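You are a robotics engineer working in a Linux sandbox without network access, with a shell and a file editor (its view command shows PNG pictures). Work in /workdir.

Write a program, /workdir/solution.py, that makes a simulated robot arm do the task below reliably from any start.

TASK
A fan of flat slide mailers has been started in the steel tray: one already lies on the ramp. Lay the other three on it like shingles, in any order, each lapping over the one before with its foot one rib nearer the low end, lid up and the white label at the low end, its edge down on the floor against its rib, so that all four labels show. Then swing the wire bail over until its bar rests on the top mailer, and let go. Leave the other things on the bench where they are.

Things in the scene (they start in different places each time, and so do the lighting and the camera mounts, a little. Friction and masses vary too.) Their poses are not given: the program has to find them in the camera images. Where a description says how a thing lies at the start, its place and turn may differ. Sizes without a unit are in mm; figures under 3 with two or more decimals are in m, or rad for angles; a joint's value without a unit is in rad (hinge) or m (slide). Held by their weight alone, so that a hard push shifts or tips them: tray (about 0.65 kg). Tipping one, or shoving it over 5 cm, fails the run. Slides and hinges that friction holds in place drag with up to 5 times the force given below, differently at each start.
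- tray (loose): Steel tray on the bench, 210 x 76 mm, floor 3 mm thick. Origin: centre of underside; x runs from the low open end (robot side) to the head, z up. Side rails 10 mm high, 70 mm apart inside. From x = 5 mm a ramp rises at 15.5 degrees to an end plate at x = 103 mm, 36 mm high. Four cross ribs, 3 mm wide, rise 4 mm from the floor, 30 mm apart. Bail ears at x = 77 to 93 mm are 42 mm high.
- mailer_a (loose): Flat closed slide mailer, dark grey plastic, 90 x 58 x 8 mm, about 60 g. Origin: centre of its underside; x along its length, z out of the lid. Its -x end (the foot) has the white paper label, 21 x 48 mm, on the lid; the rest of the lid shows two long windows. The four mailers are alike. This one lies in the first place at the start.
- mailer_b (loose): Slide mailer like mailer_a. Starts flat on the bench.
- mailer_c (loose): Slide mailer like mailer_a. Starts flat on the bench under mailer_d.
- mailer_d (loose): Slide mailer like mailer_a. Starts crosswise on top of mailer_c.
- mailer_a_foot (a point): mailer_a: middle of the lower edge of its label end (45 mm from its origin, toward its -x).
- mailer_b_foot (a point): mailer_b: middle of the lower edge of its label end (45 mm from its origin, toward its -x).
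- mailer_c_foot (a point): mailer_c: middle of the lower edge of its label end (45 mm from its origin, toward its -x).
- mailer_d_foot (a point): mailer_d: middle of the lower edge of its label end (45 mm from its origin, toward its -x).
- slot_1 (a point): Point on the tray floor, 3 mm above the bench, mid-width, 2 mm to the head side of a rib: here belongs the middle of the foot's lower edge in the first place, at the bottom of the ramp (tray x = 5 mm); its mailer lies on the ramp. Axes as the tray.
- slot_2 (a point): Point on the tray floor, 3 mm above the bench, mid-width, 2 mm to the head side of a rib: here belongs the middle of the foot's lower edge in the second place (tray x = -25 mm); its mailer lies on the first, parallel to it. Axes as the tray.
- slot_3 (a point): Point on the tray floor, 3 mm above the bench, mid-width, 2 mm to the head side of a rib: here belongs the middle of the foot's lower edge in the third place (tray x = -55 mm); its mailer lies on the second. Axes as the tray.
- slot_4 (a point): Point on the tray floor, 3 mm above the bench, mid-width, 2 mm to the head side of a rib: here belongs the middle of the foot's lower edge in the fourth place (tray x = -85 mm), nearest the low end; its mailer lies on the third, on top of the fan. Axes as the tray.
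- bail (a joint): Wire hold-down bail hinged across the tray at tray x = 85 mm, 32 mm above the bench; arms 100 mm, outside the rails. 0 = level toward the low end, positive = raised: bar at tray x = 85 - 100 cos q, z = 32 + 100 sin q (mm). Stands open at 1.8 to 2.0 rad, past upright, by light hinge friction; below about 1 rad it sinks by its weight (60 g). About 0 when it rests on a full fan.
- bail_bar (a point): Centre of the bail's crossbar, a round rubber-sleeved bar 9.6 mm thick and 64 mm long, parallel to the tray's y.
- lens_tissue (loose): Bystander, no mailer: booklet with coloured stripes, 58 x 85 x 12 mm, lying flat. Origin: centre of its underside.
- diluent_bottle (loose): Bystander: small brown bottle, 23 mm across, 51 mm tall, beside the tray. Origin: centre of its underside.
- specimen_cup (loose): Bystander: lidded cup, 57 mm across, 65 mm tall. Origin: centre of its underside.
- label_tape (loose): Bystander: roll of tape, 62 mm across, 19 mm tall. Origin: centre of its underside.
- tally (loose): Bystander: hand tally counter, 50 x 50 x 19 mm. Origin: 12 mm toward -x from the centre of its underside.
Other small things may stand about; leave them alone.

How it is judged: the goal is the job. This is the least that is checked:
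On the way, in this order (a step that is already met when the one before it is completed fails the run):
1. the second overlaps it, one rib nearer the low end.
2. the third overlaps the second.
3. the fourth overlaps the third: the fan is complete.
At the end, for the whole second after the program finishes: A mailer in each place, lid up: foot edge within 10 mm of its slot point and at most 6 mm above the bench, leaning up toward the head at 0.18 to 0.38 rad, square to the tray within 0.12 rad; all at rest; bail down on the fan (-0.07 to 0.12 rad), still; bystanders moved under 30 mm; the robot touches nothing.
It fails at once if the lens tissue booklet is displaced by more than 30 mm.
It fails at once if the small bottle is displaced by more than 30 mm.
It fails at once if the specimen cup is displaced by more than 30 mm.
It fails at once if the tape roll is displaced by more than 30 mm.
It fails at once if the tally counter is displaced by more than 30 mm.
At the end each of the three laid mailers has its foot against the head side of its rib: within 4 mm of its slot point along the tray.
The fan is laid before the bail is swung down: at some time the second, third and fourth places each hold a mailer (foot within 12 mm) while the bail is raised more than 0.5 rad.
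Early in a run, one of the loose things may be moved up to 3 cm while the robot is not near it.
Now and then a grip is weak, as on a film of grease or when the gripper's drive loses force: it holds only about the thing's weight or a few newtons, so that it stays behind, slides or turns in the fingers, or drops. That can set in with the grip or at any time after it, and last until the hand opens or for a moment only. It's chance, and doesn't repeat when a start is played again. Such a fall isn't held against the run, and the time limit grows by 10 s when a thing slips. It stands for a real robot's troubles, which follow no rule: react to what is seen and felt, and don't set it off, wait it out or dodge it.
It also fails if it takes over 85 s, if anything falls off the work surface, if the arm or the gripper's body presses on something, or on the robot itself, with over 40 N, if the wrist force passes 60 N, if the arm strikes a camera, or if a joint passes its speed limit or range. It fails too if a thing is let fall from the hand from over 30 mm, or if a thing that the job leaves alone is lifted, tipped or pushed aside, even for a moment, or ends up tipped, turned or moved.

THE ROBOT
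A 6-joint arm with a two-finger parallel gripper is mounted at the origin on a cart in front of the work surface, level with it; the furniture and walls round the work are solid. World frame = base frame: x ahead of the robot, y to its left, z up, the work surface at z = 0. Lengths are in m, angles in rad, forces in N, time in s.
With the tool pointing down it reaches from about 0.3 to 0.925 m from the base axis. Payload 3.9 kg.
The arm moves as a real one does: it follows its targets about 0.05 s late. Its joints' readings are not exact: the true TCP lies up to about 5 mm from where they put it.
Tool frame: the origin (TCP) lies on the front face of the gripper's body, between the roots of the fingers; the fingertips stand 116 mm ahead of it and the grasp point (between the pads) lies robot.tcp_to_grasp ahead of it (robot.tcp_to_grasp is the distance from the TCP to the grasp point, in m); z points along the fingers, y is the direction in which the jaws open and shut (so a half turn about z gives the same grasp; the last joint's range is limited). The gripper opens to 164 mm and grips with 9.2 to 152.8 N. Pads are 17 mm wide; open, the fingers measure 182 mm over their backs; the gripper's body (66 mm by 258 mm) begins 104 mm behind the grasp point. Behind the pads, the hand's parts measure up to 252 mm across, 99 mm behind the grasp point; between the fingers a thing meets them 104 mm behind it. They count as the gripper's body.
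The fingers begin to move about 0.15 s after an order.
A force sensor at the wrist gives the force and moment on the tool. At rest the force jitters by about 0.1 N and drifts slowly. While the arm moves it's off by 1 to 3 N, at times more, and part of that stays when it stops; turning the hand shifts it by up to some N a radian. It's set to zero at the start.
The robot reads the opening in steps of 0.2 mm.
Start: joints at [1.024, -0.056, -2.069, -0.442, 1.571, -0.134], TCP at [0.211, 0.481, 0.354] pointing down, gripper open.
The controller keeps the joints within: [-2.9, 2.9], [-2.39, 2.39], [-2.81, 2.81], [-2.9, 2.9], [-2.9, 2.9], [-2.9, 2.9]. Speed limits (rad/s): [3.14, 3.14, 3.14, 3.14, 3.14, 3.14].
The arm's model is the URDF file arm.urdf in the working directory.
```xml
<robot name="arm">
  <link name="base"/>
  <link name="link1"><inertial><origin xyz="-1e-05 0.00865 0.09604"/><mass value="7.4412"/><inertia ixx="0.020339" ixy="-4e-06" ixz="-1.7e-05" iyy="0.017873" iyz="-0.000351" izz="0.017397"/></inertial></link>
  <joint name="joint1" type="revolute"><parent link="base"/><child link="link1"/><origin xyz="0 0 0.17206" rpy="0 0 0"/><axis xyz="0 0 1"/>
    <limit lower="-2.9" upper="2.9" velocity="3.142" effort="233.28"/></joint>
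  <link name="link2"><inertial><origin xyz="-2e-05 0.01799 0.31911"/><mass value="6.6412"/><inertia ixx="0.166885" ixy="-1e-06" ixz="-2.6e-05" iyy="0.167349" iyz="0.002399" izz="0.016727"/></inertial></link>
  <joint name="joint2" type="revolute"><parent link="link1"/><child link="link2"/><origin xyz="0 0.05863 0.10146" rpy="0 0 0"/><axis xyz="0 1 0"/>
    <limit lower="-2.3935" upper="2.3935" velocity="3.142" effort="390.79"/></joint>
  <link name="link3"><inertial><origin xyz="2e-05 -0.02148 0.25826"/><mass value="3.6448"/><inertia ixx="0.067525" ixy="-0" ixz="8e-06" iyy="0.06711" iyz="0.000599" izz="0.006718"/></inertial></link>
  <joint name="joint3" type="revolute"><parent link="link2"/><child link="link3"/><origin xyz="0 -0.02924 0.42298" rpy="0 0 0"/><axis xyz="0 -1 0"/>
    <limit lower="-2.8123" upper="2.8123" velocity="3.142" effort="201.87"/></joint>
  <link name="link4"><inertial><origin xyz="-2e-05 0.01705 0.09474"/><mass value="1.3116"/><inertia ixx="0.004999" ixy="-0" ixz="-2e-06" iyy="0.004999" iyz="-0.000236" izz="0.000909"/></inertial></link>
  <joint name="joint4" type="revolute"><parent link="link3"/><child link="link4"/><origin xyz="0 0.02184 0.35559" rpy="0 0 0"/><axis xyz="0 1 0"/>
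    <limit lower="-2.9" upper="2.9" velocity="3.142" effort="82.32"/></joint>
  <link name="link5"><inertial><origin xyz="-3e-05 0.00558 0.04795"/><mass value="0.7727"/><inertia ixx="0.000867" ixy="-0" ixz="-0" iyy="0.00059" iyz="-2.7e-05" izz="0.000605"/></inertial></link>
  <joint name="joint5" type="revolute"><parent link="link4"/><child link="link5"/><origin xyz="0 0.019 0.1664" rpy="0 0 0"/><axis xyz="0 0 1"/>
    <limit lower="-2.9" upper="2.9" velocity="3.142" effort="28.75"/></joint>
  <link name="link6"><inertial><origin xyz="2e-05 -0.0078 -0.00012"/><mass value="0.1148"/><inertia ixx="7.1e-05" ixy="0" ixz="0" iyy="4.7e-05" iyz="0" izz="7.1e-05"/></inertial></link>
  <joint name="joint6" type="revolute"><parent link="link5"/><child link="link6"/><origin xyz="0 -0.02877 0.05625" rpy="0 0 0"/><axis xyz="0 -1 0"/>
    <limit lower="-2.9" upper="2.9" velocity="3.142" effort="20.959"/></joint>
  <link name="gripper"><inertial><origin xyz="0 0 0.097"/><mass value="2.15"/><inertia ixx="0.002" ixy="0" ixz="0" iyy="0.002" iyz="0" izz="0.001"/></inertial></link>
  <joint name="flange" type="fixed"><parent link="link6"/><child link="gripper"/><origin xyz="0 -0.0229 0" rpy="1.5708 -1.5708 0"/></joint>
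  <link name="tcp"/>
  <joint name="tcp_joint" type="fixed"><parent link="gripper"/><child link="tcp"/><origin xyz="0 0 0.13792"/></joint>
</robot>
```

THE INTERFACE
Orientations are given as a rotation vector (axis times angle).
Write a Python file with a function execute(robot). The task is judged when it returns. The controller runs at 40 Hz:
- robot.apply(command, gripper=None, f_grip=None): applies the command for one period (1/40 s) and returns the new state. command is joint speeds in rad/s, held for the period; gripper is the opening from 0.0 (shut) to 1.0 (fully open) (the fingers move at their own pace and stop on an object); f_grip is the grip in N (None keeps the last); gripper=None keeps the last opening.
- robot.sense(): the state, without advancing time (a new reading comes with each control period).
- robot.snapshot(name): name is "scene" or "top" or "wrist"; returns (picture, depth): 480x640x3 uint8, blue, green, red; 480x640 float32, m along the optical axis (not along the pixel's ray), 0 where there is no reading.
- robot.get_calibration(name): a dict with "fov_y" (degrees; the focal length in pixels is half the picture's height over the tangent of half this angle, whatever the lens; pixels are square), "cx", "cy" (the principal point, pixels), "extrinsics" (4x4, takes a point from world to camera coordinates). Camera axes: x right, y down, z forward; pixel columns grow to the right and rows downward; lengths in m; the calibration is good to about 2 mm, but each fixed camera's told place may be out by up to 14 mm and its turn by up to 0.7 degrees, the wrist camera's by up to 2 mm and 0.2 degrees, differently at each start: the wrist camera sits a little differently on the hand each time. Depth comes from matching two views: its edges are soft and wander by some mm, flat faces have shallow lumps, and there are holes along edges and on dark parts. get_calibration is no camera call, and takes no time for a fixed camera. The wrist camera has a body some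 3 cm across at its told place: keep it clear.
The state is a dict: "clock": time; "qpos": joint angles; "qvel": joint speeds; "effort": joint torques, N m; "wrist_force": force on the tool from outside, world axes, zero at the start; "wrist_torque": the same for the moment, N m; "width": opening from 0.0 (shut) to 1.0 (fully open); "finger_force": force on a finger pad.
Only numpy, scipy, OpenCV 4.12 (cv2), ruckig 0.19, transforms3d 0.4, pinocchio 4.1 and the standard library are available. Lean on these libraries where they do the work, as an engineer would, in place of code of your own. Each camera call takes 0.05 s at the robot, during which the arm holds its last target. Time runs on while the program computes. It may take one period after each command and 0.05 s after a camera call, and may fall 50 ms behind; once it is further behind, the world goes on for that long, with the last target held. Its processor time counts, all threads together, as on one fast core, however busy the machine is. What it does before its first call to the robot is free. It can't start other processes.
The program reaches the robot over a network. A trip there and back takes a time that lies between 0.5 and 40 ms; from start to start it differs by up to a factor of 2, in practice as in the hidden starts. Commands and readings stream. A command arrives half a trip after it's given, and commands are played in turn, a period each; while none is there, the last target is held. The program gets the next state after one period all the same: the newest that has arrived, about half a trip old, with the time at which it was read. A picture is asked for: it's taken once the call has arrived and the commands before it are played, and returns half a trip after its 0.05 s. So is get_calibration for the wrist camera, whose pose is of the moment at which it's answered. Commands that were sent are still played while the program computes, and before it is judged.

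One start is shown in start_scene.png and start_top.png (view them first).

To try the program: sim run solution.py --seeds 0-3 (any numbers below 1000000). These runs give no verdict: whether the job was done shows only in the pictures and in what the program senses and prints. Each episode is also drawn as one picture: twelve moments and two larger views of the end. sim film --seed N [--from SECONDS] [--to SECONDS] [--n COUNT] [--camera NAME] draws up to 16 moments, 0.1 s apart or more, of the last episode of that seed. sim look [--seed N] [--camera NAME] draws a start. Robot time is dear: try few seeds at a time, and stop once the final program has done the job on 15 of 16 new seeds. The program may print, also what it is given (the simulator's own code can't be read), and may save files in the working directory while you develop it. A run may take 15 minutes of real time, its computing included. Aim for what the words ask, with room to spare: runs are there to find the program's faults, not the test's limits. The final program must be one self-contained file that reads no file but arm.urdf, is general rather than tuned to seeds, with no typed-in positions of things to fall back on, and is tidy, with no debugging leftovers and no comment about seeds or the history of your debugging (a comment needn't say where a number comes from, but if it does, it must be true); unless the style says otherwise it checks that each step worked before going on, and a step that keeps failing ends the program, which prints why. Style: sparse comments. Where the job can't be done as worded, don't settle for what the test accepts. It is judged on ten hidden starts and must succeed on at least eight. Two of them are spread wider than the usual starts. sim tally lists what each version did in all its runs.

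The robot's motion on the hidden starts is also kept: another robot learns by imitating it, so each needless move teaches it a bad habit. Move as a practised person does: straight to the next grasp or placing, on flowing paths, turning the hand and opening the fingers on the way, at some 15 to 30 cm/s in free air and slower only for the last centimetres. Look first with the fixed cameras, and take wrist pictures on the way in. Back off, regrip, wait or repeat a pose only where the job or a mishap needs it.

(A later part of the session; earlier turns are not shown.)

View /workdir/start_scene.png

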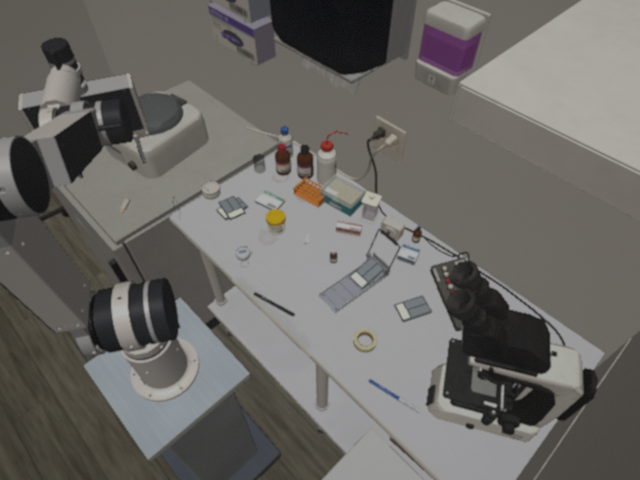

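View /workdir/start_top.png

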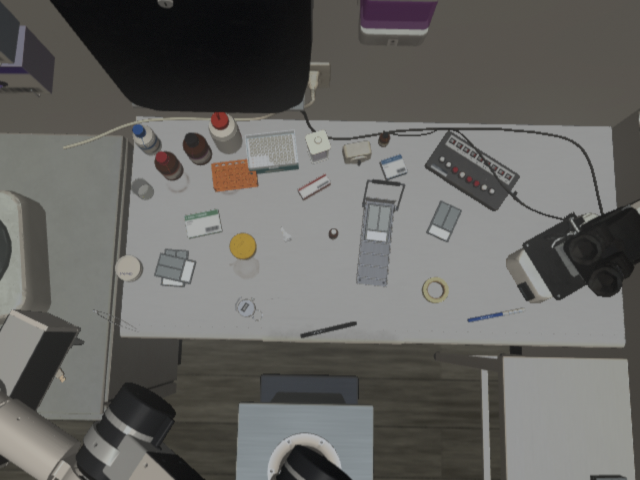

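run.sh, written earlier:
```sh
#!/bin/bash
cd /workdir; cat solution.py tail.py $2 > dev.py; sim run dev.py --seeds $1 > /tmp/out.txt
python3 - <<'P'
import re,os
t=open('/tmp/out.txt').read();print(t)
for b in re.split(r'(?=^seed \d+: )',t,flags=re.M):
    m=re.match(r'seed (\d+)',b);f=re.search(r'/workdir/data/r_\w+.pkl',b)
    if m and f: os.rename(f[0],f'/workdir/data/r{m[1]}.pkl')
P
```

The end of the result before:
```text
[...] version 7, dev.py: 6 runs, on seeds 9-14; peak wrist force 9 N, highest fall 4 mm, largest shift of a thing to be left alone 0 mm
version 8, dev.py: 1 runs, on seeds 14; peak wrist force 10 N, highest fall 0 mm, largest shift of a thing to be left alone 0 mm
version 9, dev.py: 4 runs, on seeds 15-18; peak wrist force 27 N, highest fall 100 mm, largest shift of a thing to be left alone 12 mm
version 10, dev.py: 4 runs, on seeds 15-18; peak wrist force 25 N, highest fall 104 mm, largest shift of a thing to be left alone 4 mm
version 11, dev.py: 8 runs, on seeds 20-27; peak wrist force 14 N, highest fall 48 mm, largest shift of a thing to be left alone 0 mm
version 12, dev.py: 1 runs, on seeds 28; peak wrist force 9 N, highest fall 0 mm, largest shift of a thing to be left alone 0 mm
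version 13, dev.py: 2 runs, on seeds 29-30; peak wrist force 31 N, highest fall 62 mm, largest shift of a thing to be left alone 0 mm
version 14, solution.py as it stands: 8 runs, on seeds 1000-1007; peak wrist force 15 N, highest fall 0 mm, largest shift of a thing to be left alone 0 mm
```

```bash
cd /workdir && sed -n 360,640p solution.py
```

```bash
cd /workdir && sed -n 640,895p solution.py
```

```bash
cd /workdir && ./run.sh 1001-1002
```

```text

def fit_lid(view, pose):
    """Refine a mailer's pose: its plane from depth, the rest from the label's and windows' edges."""
    patch = grid(np.linspace(-0.039, 0.039, 40), np.linspace(-0.023, 0.023, 24), THICKNESS)
    for span in (0.006, 0.003, 0.002):
        seen = place(inv(pose), view.surface(place(pose, patch))).reshape(-1, 3)
        seen = seen[abs(seen[:, 2] - THICKNESS) < 4 * span]
        if len(seen) < 100:
            return None
        plane = fit_plane(seen, np.median(seen[:, 2]), [2 * span, span, 0.002, 0.0015])
        if plane is None:
            return None
        pose = pose @ plane @ frame(z=-THICKNESS)

        steps = np.arange(-span, span, 0.0002)
        probes = place(pose, EDGE_POINTS[:, None] + EDGE_NORMALS[:, None] * steps[:, None])
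        slope = gaussian_filter1d(view.shade(probes), 3, axis=1, order=1, mode="nearest")
        offset = steps[slope.argmax(1)]
        shown = view.visible(probes, 0.005)[:, [0, -1]].all(1)
        usable = shown & (slope.max(1) > 0.8)
        (x, y, _), (nx, ny, _) = EDGE_POINTS.T, EDGE_NORMALS.T
        A = np.c_[nx, ny, x * ny - y * nx, x * nx + y * ny]
        weight = usable.astype(float)
        for spread in (span, span / 3, 0.0006, 0.0005):
            B = A * weight[:, None]
            step = np.linalg.solve(B.T @ A + np.diag([1e-3, 1e-3, 1e-5, 1e-3]), B.T @ offset)
            miss = offset - A @ step
            weight = usable / (1 + (miss / spread) ** 2) ** 2
        pose = pose @ frame(step[0], step[1], 0, step[2])
    good = usable & (abs(miss) < 0.0008)
    ends, sides = (good & (nx != 0)).sum(), (good & (ny != 0)).sum()
    if good.sum() < 0.7 * shown.sum() or ends < 8 or sides < 10 or abs(step[3]) > 0.04:
        return None
    return Lid(pose, good.mean())


def best_lid(view, candidates):
    for _, pose in candidates:
        lid = fit_lid(view, pose)
        if lid is not None:
            return lid
    return None


def fit_tray(view, tray, slot, max_turn):
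    """Refine the tray's pose on the ribs and rails that are still bare. Returns (score, pose)."""
    res, side = 0.0005, 10
    xs, ys = np.arange(-0.120, SLOTS[slot] + 0.04, res), np.arange(-0.056, 0.056, res)
    height = place(inv(tray), view.surface(place(tray, grid(xs, ys, 0.007))))[..., 2]
    height[height > 0.014] = np.nan

    def ridges(axis):
        ridge = height - (np.roll(height, side, axis) + np.roll(height, -side, axis)) / 2
        return cv2.GaussianBlur(np.nan_to_num(ridge).astype(np.float32), (0, 0), 2)

    ribs = grid(np.array(SLOTS[slot:]) - RIB_BEHIND_SLOT, np.linspace(-0.028, 0.028, 24)).reshape(-1, 3)
    rails = grid(np.arange(-0.100, SLOTS[slot] + 0.02, 0.002), [-RAIL_Y, RAIL_Y]).reshape(-1, 3)
    shifts, turns = np.arange(-0.008, 0.0081, 0.00025), np.linspace(-max_turn, max_turn, 15)
    pivot = rails[:, 0].mean()

    def response(image, points, axis):
        moved = np.empty((len(turns), len(shifts), len(points), 2), np.float32)
        moved[..., 0] = points[:, 0] - turns[:, None, None] * points[:, 1]
        moved[..., 1] = points[:, 1] + turns[:, None, None] * (points[:, 0] - pivot)
        moved[..., axis] += shifts[:, None]
        cells = ((moved - np.float32([xs[0], ys[0]])) / np.float32(res)).reshape(-1, len(points), 2)
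        return cv2.remap(image, cells, None, cv2.INTER_LINEAR).sum(1).reshape(len(turns), -1)

    along, across = response(ridges(1), ribs, 0), response(ridges(0), rails, 1)
    total = along.max(1) + across.max(1)
    k = (total * (1 - 10 * turns ** 2)).argmax()
    if along[k].max() < 0.012 or across[k].max() < 0.025:
        return 0.0, None
    dx, dy = shifts[along[k].argmax()], shifts[across[k].argmax()]
    return total[k], tray @ frame(pivot + dx, dy, 0, turns[k]) @ frame(-pivot)


def find_bail(view, tray, low=-0.1, high=2.15, use_depth=True):
    """(Contrast, angle) at which the black bar stands out best."""
    angles, radii = np.arange(low, high, 0.006), BAIL_ARM + np.linspace(-0.008, 0.008, 9)
    bars = place(tray, bar_at(angles, radii[:, None]).reshape(-1, 3))
    flank = np.cross(bars - view.pose[:3, 3], tray[:3, 1])
    flank /= np.linalg.norm(flank, axis=1, keepdims=True)
    line = bars[:, None] + np.linspace(-0.024, 0.024, 9)[:, None] * tray[:3, 1]

    def shade(offsets):
        return np.mean([np.log(view.shade(line + d * flank[:, None]) + 5).mean(1) for d in offsets], 0)

    rim = np.array([0.006, 0.0085])
    contrast = np.minimum(shade(rim), shade(-rim)) - shade(np.linspace(-0.004, 0.004, 5))
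    if use_depth:
        depth, distance = view.sample(view.depth, line)
        miss = np.ma.median(np.ma.masked_invalid(depth + BAR_RADIUS - distance), 1).filled(0.01)
        contrast /= 1 + (miss / 0.008) ** 2
    contrast = gaussian_filter1d(contrast.reshape(len(radii), -1).max(0), 1.5)
    return contrast.max(), angles[contrast.argmax()]


# ---------------------------------------------------------------- motion

MODEL = pin.buildModelFromUrdf("arm.urdf")
DATA = MODEL.createData()
TCP = MODEL.getFrameId("tcp")
TCP_TO_HAND = frame(z=FINGER, roll=np.pi)


def forward(q):
    pin.framesForwardKinematics(MODEL, DATA, q)
    return DATA.oMf[TCP].homogeneous @ TCP_TO_HAND


def bearing(hand):
    """Roughly the first joint's angle for this place."""
    return np.arctan2(hand[1, 3], hand[0, 3]) - 0.14


def hand_coords(hand):
    """Coordinates whose yaw is unwound to suit the last joint's range."""
    c = coords(hand)
    c[3] = bearing(hand) + wrap(c[3] - bearing(hand))
    return c


def solve(hand, q=None):
    if q is None:
        q = np.array([bearing(hand), 0.2, -2.3, -0.9, np.pi / 2, bearing(hand) - hand_coords(hand)[3]])
    goal = hand @ inv(TCP_TO_HAND)
    for _ in range(25):
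        J = pin.computeFrameJacobian(MODEL, DATA, q, TCP, pin.LOCAL_WORLD_ALIGNED)
        now = pin.updateFramePlacement(MODEL, DATA, TCP)
        error = np.r_[goal[:3, 3] - now.translation, pin.log3(goal[:3, :3] @ now.rotation.T)]
        if abs(error).max() < 1e-6:
            return q
        step = np.linalg.solve(J.T @ J + 1e-7 * np.eye(6), J.T @ error)
        q = q + step / max(1, abs(step).max() / 0.3)
    return None


def in_range(hands, q):
    for hand in hands:
        q = solve(hand, q)
        if q is None or (abs(q) > Q_LIMIT - 0.02).any():
            return False
    return True


def strain(q):
    """Zero for a comfortable posture, growing as the elbow folds; infinite out of range."""
    if q is None or (abs(q) > Q_LIMIT - 0.04).any():
        return np.inf
    return (max(0, -q[2] - 2.6) / 0.1) ** 2


def profile(length, turn, speed):
    """Progress from 0 to 1 per period along one leg, and the periods its start and stop take."""
    length, turn = max(length, 1e-5), max(turn, 1e-5)
    job, motion = InputParameter(1), Trajectory(1)
    job.target_position = [1.0]
    job.max_velocity = [min(speed / length, TURN_RATE / turn, 50)]
    job.max_acceleration = [min(1.2 / length, 7 / turn, 500)]
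    job.max_jerk = [min(9 / length, 50 / turn, 5000)]
    Ruckig(1).calculate(job, motion)
    times = np.linspace(0, motion.duration, int(motion.duration / DT) + 2)
    progress = np.array([motion.at_time(t)[0][0] for t in times])
    rate = np.diff(progress)
    return progress[1:], int(np.argmax(rate > 0.98 * rate.max()))


def blend(start, legs):
    """Hand coordinates per period through the (pose, speed) legs, each begun as the last slows."""
    pieces, here, end, last_ramp = [], start, 0, 0
    for pose, speed in legs:
        change = hand_coords(pose) - here
        progress, ramp = profile(np.linalg.norm(change[:3]), np.linalg.norm(change[3:]), speed)
        begin = end - min(ramp, last_ramp)
        pieces.append((begin, progress, change))
        here, end, last_ramp = here + change, begin + len(progress), ramp
    path = np.tile(start, (end, 1))
    for begin, progress, change in pieces:
        path[begin:] += np.pad(progress, (0, end - begin - len(progress)), "edge")[:, None] * change
    return path


class Arm:
    def __init__(self, robot):
        self.robot = robot
        self.calibration = robot.get_calibration("wrist")
        self.state = robot.sense()
        self.q = self.state["qpos"].copy()
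        self.at = hand_coords(forward(self.q))
        self.mount = inv(self.hand) @ inv(self.calibration["extrinsics"])
        self.opening, self.grip = STROKE, MAILER_GRIP
        self.held_width = None
        self.forces = [self.state["wrist_force"]]

    @property
    def hand(self):
        return frame(*self.at)

    @property
    def width(self):
        return self.state["width"] * STROKE

    def step(self, at):
        q = solve(frame(*at), self.q)
        if q is None or (abs(q) > Q_LIMIT - 0.005).any():
            raise Failure("the path leaves the arm's range")
        speed = (q - self.q) / DT
        speed /= max(1, abs(speed).max() / 2.8)
        self.state = self.robot.apply(speed, gripper=self.opening / STROKE, f_grip=self.grip)
        self.q, self.at = self.q + speed * DT, at
        self.forces.append(self.state["wrist_force"])

    def wait(self, periods):
        for _ in range(periods):
            self.step(self.at)

    def brake(self, velocity):
        periods = int(max(np.linalg.norm(velocity[:3]) / 1.5, abs(velocity[3]) / 9) / DT ** 2)
        for share in np.linspace(1, 0, periods + 2)[1:-1]:
            self.step(self.at + share * velocity)

    def follow(self, path, limit=22.0, push=None, on_end=None):
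        """Play a path. Returns True if a force over the limit (along push, if given) stopped it."""
        rest = np.mean(self.forces[-3:], 0)
        trail = [self.at] * 3
        for i, at in enumerate(path):
            if on_end and i == max(0, len(path) - 5):
                on_end()
            self.step(at)
            trail.append(at)
            if self.held_width and self.width < self.held_width - 0.004:
                self.held_width, self.opening = None, self.held_width + JAW_PLAY
                self.brake(at - trail[-2])
                raise Slip("the grip slipped")
            force = self.forces[-1]
            if push is None:
                pressure = np.linalg.norm(force - rest) * (force @ force > rest @ rest)
            else:
                pressure = (rest - force) @ push
            if pressure > limit:
                self.step(trail[-3])
                return True
        return False

    def move(self, *legs, **options):
        return self.follow(blend(self.at, legs), **options)

    def look(self, settle=2):
        self.wait(settle)
        shot = self.robot.snapshot("wrist")
        return View(shot, self.calibration, forward(self.robot.sense()["qpos"]) @ self.mount)

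    def shut(self, grip):
        self.opening, self.grip = 0.0, grip

    def await_grip(self, width):
        for _ in range(24):
            before = self.width
            self.wait(1)
            if self.state["finger_force"] > 0.5 * self.grip and abs(before - self.width) < 0.0003:
                break
            if self.width < width - 0.008:
                break
        if abs(self.width - width) > 0.006:
            self.release(width + JAW_PLAY)
            raise Mishap("the fingers did not close on it")
        self.held_width = self.width

    def release(self, opening=None):
        self.held_width, self.opening = None, opening or self.held_width + JAW_PLAY
        for _ in range(30):
            self.wait(1)
            if self.width > self.opening - 0.006:
                break


# ---------------------------------------------------------------- the job

def grasp_pose(mailer, grasp):
    height = TIP_GAP + TIP_HALF_WIDTH * abs(np.sin(grasp.lean))
```

```text
    height = TIP_GAP + TIP_HALF_WIDTH * abs(np.sin(grasp.lean))
    return (mailer @ frame(yaw=np.pi / 2 * grasp.crosswise)
            @ frame(grasp.shift, 0, height, pitch=grasp.lean) @ frame(yaw=np.pi * grasp.flip))


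def grasp_width(grasp):
    return 2 * (HALF_LENGTH if grasp.crosswise else HALF_WIDTH)


def lands_on(hand, opening, mailer):
    """Whether the lower edge of an open finger would come down on the mailer's lid."""
    if mailer is None:
        return False
    edge = -TIP_HALF_WIDTH * np.sign(hand[2, 0])
    tips = place(inv(mailer) @ hand, grid([edge], np.array([-1, 1]) * (opening / 2 + 0.002)))
    return (abs(tips[..., :2]) < [HALF_LENGTH - 0.002, HALF_WIDTH - 0.002]).all(-1).any()


def shifted(T, offset):
    return frame(*offset) @ T


def apart(a, b):
    return np.linalg.norm(a[:2, 3] - b[:2, 3])


def pick_viewpoint(hand):
    """Above a grasp, drawn back until the gripper's body no longer hides the mailer."""
    yaw, pitch = coords(hand)[3:5]
    back = max(0, 0.05 - HOVER * np.tan(SIGHT_LIMIT + pitch))
    return shifted(hand, [-back * np.cos(yaw), -back * np.sin(yaw), HOVER])


def tray_viewpoint(hand, tray, origin):
    """Above and beside a place, on the side the load comes from, so that it hides no rib."""
    side = np.sign((inv(tray) @ origin)[1, 3]) or 1
    back = -0.045 if hand[:3, 0] @ tray[:3, 0] > 0 else 0.0
    return shifted(hand, tray[:3, :3] @ [back, 0.085 * side, 0.08])


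class Job:
    def __init__(self, robot):
        self.robot = robot
        self.top_shift = np.zeros(3)
        self.top = self.top_view()
        self.arm = Arm(robot)
        self.side_bias, self.height_bias = 0.0, None
        self.laid = 1
        self.tray_measured = False
        self.survey()
        self.align_top(self.arm.look(settle=0))
        self.hazards = cKDTree(hazards(self.top))
        self.target = None
        self.free_place = self.loose[0]

    # ---- seeing

    def top_view(self):
        calibration = self.robot.get_calibration("top")
        view = View(self.robot.snapshot("top"), calibration, inv(calibration["extrinsics"]))
        bench = view.bench((0.55, 0), 0.3, 0.006)
        view.pose[2, 3] = (inv(bench) @ view.pose)[2, 3]
        view.pose[:3, :3] = bench[:3, :3].T @ view.pose[:3, :3]
        view.pose[:3, 3] += self.top_shift
        return view

    @staticmethod
    def mailers_from_top(view):
        found = []
        for score, pose in find_lids(view, frame(0.52, 0, 0.014), (0.22, 0.48), 10):
            if score > 0.33 and all(apart(pose, other) > 0.065 for other in found):
                found.append(pose)
        return found

    def survey(self):
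        """Find the tray by its mailer and bail, the uncovered mailers, and whatever stands tall."""
        mailers = self.mailers_from_top(self.top)[:3]
        if len(mailers) < 2:
            raise Failure("the top camera shows too few mailers")
        trays = [levelled(m, np.eye(4)) @ frame(-in_slot(0)[0, 3]) for m in mailers]

        def likeness(tray):
            ends = place(tray, grid([0.02, 0.075], np.linspace(-0.02, 0.02, 9), 0.02))
            foot, head = np.nanmedian(self.top.surface(ends)[..., 2], 0)
            return np.nan_to_num(head - foot) / 0.015 + find_bail(self.top, tray, 1.7, 2.1, False)[0] / 0.5

        first = int(np.argmax([likeness(t) for t in trays]))
        self.tray = trays[first]
        self.loose = [m for i, m in enumerate(mailers) if i != first]

        points = self.top.cloud(2)
        points = points[((points > [0.28, -0.7, 0.04]) & (points < [0.81, 0.7, 0.65])).all(1)]
        on_hand = np.linalg.norm(points[:, :2] - self.arm.at[:2], axis=1) < 0.18
        on_bail = (abs(place(inv(self.tray), points)[:, :2] - [0.08, 0]) < [0.09, 0.06]).all(1)
        points = thinned(points[~on_hand & ~on_bail], 0.015)
        points = points[cKDTree(points).query(points, 4)[0][:, 3] < 0.03]
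        undersides = points[(points[:, 2] > 0.15) & (points[:, 2] < 0.46)] - [0, 0, 0.06]
        self.clutter = np.vstack([points, undersides])

    def align_top(self, view):
        shift = misalignment(self.top, view)
        self.top_shift += shift
        self.top.pose[:3, 3] += shift
        self.clutter += shift
        self.loose = [shifted(m, shift) for m in self.loose]
        self.tray = shifted(self.tray, shift)

    def in_fan(self, mailer):
        return any((abs(slot_error(self.tray, mailer, s))[:4] < [0.012, 0.012, 0.005, 0.2]).all()
                   for s in range(self.laid))

    def over_tray(self, mailer):
        return (abs((inv(self.tray) @ mailer)[:2, 3]) < [0.14, 0.065]).all()

    def see_mailer(self, view, guess, reach):
        plane = frame(guess[0, 3], guess[1, 3], min(guess[2, 3], 0.015) + THICKNESS)
        lids = []
        for score, pose in find_lids(view, plane, (reach, reach), 4 if reach < 0.1 else 8):
            lid = fit_lid(view, pose) if score > 0.15 else None
            if lid is not None and not self.in_fan(lid.pose):
                lids.append(lid)
                if lid.seen > 0.8:
                    break
        return max(lids, key=lambda found: found.seen, default=None)

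    def see_nearby(self, view, mailer):
        """Points round the mailer that rise above its underside, without the hand's own."""
        points, hand = view.cloud(2), self.arm.hand
        eye, own = (inv(hand) @ view.pose)[:3, 3], place(inv(hand), points)
        x, y = (eye + (own - eye) * eye[2] / (eye[2] - own[:, 2:]))[:, :2].T
        on_hand = (x < -0.008) | ((x < 0.018) & (abs(y) > self.arm.width / 2 - 0.007))
        local = place(inv(mailer), np.vstack([points[~on_hand], rail_points(self.tray)]))
        around = ((local > [-0.09, -0.09, 0.004]) & (local < [0.09, 0.09, 0.075])).all(1)
        on_mailer = (abs(local[:, :2]) < [HALF_LENGTH + 0.006, HALF_WIDTH + 0.006]).all(1)
        return place(mailer, thinned(local[around & ~on_mailer], 0.003))

    def note(self, mailer):
        self.loose = [m for m in self.loose if apart(m, mailer) > 0.03] + [mailer]

    def search(self, near):
        """Find a mailer that is not where it was expected: from the wrist, else from the top."""
        x, y = near[:2, 3]
        yaw = bearing(near) + np.clip(self.arm.at[3] - bearing(near), -2.5, 2.5)
        over = frame(x, y, 0.15, yaw) @ frame(-0.04)
        hands = [shifted(over, [0, -np.sign(y) * inward, 0]) for inward in (0, 0.04, 0.08, 0.12)]
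        self.travel(min(hands, key=lambda hand: round(self.crowding([hand], HAND) + min(strain(solve(hand)), 99))))
        lid = self.see_mailer(self.arm.look(), frame(x, y), 0.13)
        if lid is not None:
            return lid.pose
        for side in (-1, 1) if y > 0 else (1, -1):
            self.travel(frame(0.40, 0.2 * side, 0.16, 0.4 * side))
            known = [self.tray @ in_slot(self.laid - 1)] + self.loose
            for pose in self.mailers_from_top(self.top_view())[:len(known) + 1]:
                if all(apart(pose, m) > 0.025 for m in known):
                    return pose
        raise Failure("no mailer is to be seen lid up on the bench")

    def see_load(self, view, in_hand):
        """The held mailer's pose in the hand, as the camera finds it now."""
        expected = self.arm.hand @ in_hand
        for pitch in (0, 0.3, -0.3, 0.6, -0.6):
            lid = fit_lid(view, expected @ frame(pitch=pitch))
            if lid is not None:
                change = coords(inv(expected) @ lid.pose)
                if abs(change[4]) < 0.03:
                    # Unturned: keep the grasp's tilt, and the height of the half that is seen.
                    change[2], change[4] = change[2] - 0.02 * np.sign(in_hand[0, 0]) * change[4], 0
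                return in_hand @ frame(*change[:5])
        return None

    def see_tray(self, view):
        """Measure the tray. Returns whether that worked, and the fan's top mailer if it is seen."""
        top = self.laid - 1
        bench = view.bench(self.tray[:2, 3], 0.18, 0.0015)
        expected = self.tray @ in_slot(top)
        lid = fit_lid(view, expected) if self.tray_measured and self.laid else None
        if lid is None and self.laid:
            lid = best_lid(view, find_lids(view, expected @ frame(z=THICKNESS), (0.05, 0.05), 3, max_turn=0.55))
        starts = [(self.tray, 0.003)] if self.tray_measured else []
        if lid is not None and not (starts and is_seated(slot_error(self.tray, lid.pose, top))):
            starts.append((levelled(lid.pose, bench) @ frame(-in_slot(top)[0, 3]), 0.04))
        fits = [fit_tray(view, levelled(start, bench), self.laid, turn) for start, turn in starts]
        tray = max(fits, key=lambda fit: fit[0], default=(0, None))[1]
        if tray is None:
            self.tray = starts[-1][0] if starts else self.tray
            return False, None
        self.tray, self.tray_measured = tray, True
        return True, lid and lid.pose

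    # ---- planning

    def crowding(self, hands, boxes):
        """The cost of coming nearer than wanted to the tall things or the open bail."""
        to_clutter = clearance(hands, boxes, self.clutter)
        to_bail = clearance(hands, boxes, open_bail_points(self.tray))
        return (max(0, 0.020 - to_clutter) / 0.005) ** 2 + (max(0, 0.018 - to_bail) / 0.005) ** 2

    def travel(self, goal):
        """Lift clear, then go to the goal: straight if that is free, else in the shortest arc that is."""
        arm = self.arm
        start, lift = arm.hand, []
        if arm.at[2] < 0.07:
            start = raised(start, 0.085 - min(arm.at[2], 0.03))
            lift = [(start, FAST)]
        middle = frame(*(hand_coords(start) + hand_coords(goal)) / 2)
        boxes = HAND + fingers(arm.held_width or arm.opening) + (LOAD if arm.held_width else [])
        unavoidable = self.crowding([arm.hand, start, goal], boxes)
        way = goal[:2, 3] - start[:2, 3]
        aside = np.array([-way[1], way[0], 0]) / max(np.hypot(*way), 0.1)
        best_cost, best_path = np.inf, None
        arcs = itertools.product((0, 0.04, -0.04, 0.08, -0.08, 0.12, -0.12), (0, 0.025, 0.06, 0.1))
        for cost, bend, up in sorted((15 * abs(bend) + 30 * up, bend, up) for bend, up in arcs):
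            if cost >= best_cost:
                break
            via = [(shifted(middle, bend * aside + [0, 0, up]), FAST)] if bend or up else []
            path = blend(arm.at, lift + via + [(goal, FAST)])
            samples = path[::-4][::-1]
            if arm.held_width:
                track = samples[:, :2]
                under_way = (np.linalg.norm(track[:, None] - track[[0, -1]], axis=2) > 0.07).all(1)
                cost += 15 * np.maximum(0, 0.055 - self.hazards.query(track)[0])[under_way].sum()
            if cost >= best_cost:
                continue
            hands = [frame(*at) for at in samples]
            cost += max(0, self.crowding(hands, boxes) - unavoidable)
            if cost < best_cost and in_range(hands, arm.q):
                best_cost, best_path = cost, path
        if best_path is None:
            raise Failure("no path within the arm's range")
        if arm.follow(best_path):
            raise Mishap("the hand met something on its way")

    def plan_grasp(self, mailer, nearby=None):
        """The best grasp: one that also suits the next place if possible, else one to move the mailer with."""
        seat, wrist = self.tray @ in_slot(self.laid), self.arm.q[5]
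        leans = np.radians([10, 3, 17, -6, 24, -15, -24, 32])
        best = Grasp(np.inf, 0, 0, 0, 0, False)
        for (direct, crosswise), flip, lean in itertools.product(((1, 0), (0, 0), (0, 1)), (0, 1), leans):
            cost = ((lean - np.radians(8) * direct) / 0.25) ** 2 + (0 if direct else REGRASP_COST - 0.5 * crosswise)
            if cost >= best.cost:
                continue
            grasp = Grasp(cost, crosswise, flip, lean, 0, direct)
            pick, put = grasp_pose(mailer, grasp), grasp_pose(seat, grasp)
            q = solve(pick)
            cost += max(strain(q), strain(solve(pick_viewpoint(pick))))
            if cost >= best.cost or (nearby is None and abs(q[5]) > 2.8):
                continue
            cost += 0.3 * abs(q[5] - wrist)
            if direct:
                beside, q_put = tray_viewpoint(put, self.tray, mailer), solve(put)
                cost += max(strain(q_put), strain(solve(beside)))
                if cost >= best.cost:
                    continue
                cost += 0.3 * abs(q_put[5] - q[5]) + 0.3 * flip + self.crowding([put, beside], HAND)
            jaws = fingers(grasp_width(grasp) + JAW_PLAY)
            for shift in (0, 0.008, -0.008, 0.016) + (() if crosswise else (0.024,)):
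```

```text
seed 1001: ran (31.97 s, 1.54 s of it while the program computed)
  peaks (forces smoothed over 0.04 s; joint_speed as a share of its limit): {'wrist_N': 12.98, 'joint_speed': 0.67}
  printed:
      4.1 sight [ 0.4378 -0.3741  0.0053  0.2117  0.0083  0.0058] h 8.19 [4.82 1.   1.   0.05 0.   0.  ] shift [0.008 0.022]
      4.1 beneath [ 0.4459 -0.3744 -1.2282]
      4.1 spot [ 0.4399 -0.12   -0.0029  0.2117 -0.      0.    ]
      6.6 grip 89.6 25.0
     11.4 sight [ 0.4389 -0.1225 -0.0017  0.2145  0.0077  0.0031] h 0.02 [0.03 0.   0.   0.17 0.   1.  ] shift [0.008 0.018]
     13.7 felt False -0.72
     13.8 grip 57.5 25.0
     14.9 tray True [ 0.5294 -0.2473 -0.0032  0.088   0.0103  0.0014] [1.002, 0.0, -0.147, 0.0, -0.0, -0.0]
     14.9 load [1.082, -1.761, 1.082, 0.001, -0.0, 0.0]
     17.2 laid [0.25, 0.487, 0.554, 0.002, 0.004, 0.003]
     19.5 sight [ 0.5736 -0.3516 -0.0022  0.5543  0.0042  0.0085] h 0.04 [0.46 0.   1.   0.17 0.   1.  ] shift [0.008 0.018]
     21.1 grip 57.5 25.0
     22.3 tray True [ 0.5302 -0.2452 -0.0024  0.088   0.0064  0.0044] [0.882, 1.54, 0.053, 0.001, 0.001, 0.002]
     22.3 load [0.353, -1.429, 0.039, 0.003, 0.0, -0.0]
     24.7 laid [1.72, -0.07, -0.202, 0.002, 0.003, -0.002]
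     26.5 sight [ 0.4451 -0.3747 -0.0031 -1.273   0.0069 -0.0086] h 0.17 [ 1.35  0.    0.   -0.1   0.    1.  ] shift [0.008 0.018]
     28.1 grip 57.5 25.0
     29.6 tray False [ 0.5302 -0.2452 -0.0024  0.088   0.0064  0.0044] False
     29.9 tray False [ 0.5302 -0.2452 -0.0024  0.088   0.0064  0.0044] False
     30.2 tray False [ 0.5302 -0.2452 -0.0024  0.088   0.0064  0.0044] False
     30.5 tray False [ 0.5302 -0.2452 -0.0024  0.088   0.0064  0.0044] False
    stopped: the tray's ribs are not to be seen
     30.5 fan [None, [-0.93, -0.915, -1.708, -0.001], None]
     30.5 /workdir/data/r_0662c350.pkl
seed 1002: ran (35.8 s, 0.97 s of it while the program computed)
  peaks (forces smoothed over 0.04 s; joint_speed as a share of its limit): {'wrist_N': 12.33, 'joint_speed': 0.43}
  printed:
      1.9 sight [ 0.4489  0.2922  0.0001 -0.6471  0.0037 -0.0076] h 0.09 [0.43 0.   0.   0.17 0.   1.  ] shift [-0.004  0.   ]
      4.3 felt False -2.88
      4.5 grip 57.5 25.0
      6.8 tray True [ 0.4976 -0.1772 -0.0007 -0.105   0.0103  0.0005] [-0.555, -1.72, 0.042, -0.017, 0.003, -0.005]
      6.8 load [0.834, 0.411, 0.705, -0.002, 0.0, 0.0]
      9.2 laid [0.11, -0.26, 0.047, -0.001, -0.002, -0.006]
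     12.0 sight [0.5765 0.352  0.0078 2.5743 0.0033 0.0107] h 8.05 [0.52 0.   0.   0.17 0.   1.  ] shift [-0.004  0.   ]
     12.0 beneath [0.5719 0.3596 1.5271]
     13.6 grip 57.5 25.0
     16.3 tray True [ 0.4972 -0.1767 -0.001  -0.1059  0.0111  0.0007] [0.137, -0.751, 0.041, 0.002, -0.001, -0.01]
     16.3 load [1.005, 0.274, -0.11, -0.0, 0.0, 0.0]
     18.7 laid [0.068, -0.584, 0.025, 0.001, -0.001, -0.005]
     21.5 sight [0.5716 0.3602 0.0008 1.5478 0.0143 0.0053] h -0.04 [1.17 0.   0.   0.3  0.01 1.  ] shift [-0.004  0.   ]
     23.0 grip 57.2 25.0
     25.8 tray True [ 0.4973 -0.1759 -0.0009 -0.1089  0.0104  0.0011] [-0.167, -1.25, 0.06, 0.003, 0.0, -0.002]
     25.8 load [1.983, -0.681, -2.535, 0.001, -0.12, 0.0]
     28.2 laid [4.282, 0.008, 2.329, -0.001, 0.01, -0.002]
    place 4: the mailer did not settle against its rib
     29.2 sight [ 0.4545 -0.171   0.0144 -0.1103 -0.2613 -0.0013] h 15.14 [0.15 0.   0.   0.17 0.   1.  ] shift [-0.004  0.   ]
     30.4 bail [1.2914 1.85  ]
     31.4 grip 87.6 10.0
     34.4 bail [1.2664 0.056 ]
    done: the fan is laid and the bail is down
     34.4 fan [[-8.466, -0.356, 22.422, 0.029], None, [-4.412, -0.9, 0.067, 0.03]]
     34.4 /workdir/data/r_063433f5.pkl
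seed 1001 drawn, picture: /workdir/pics/film_60_1001.png
seed 1002 drawn, picture: /workdir/pics/film_60_1002.png
2 run
```

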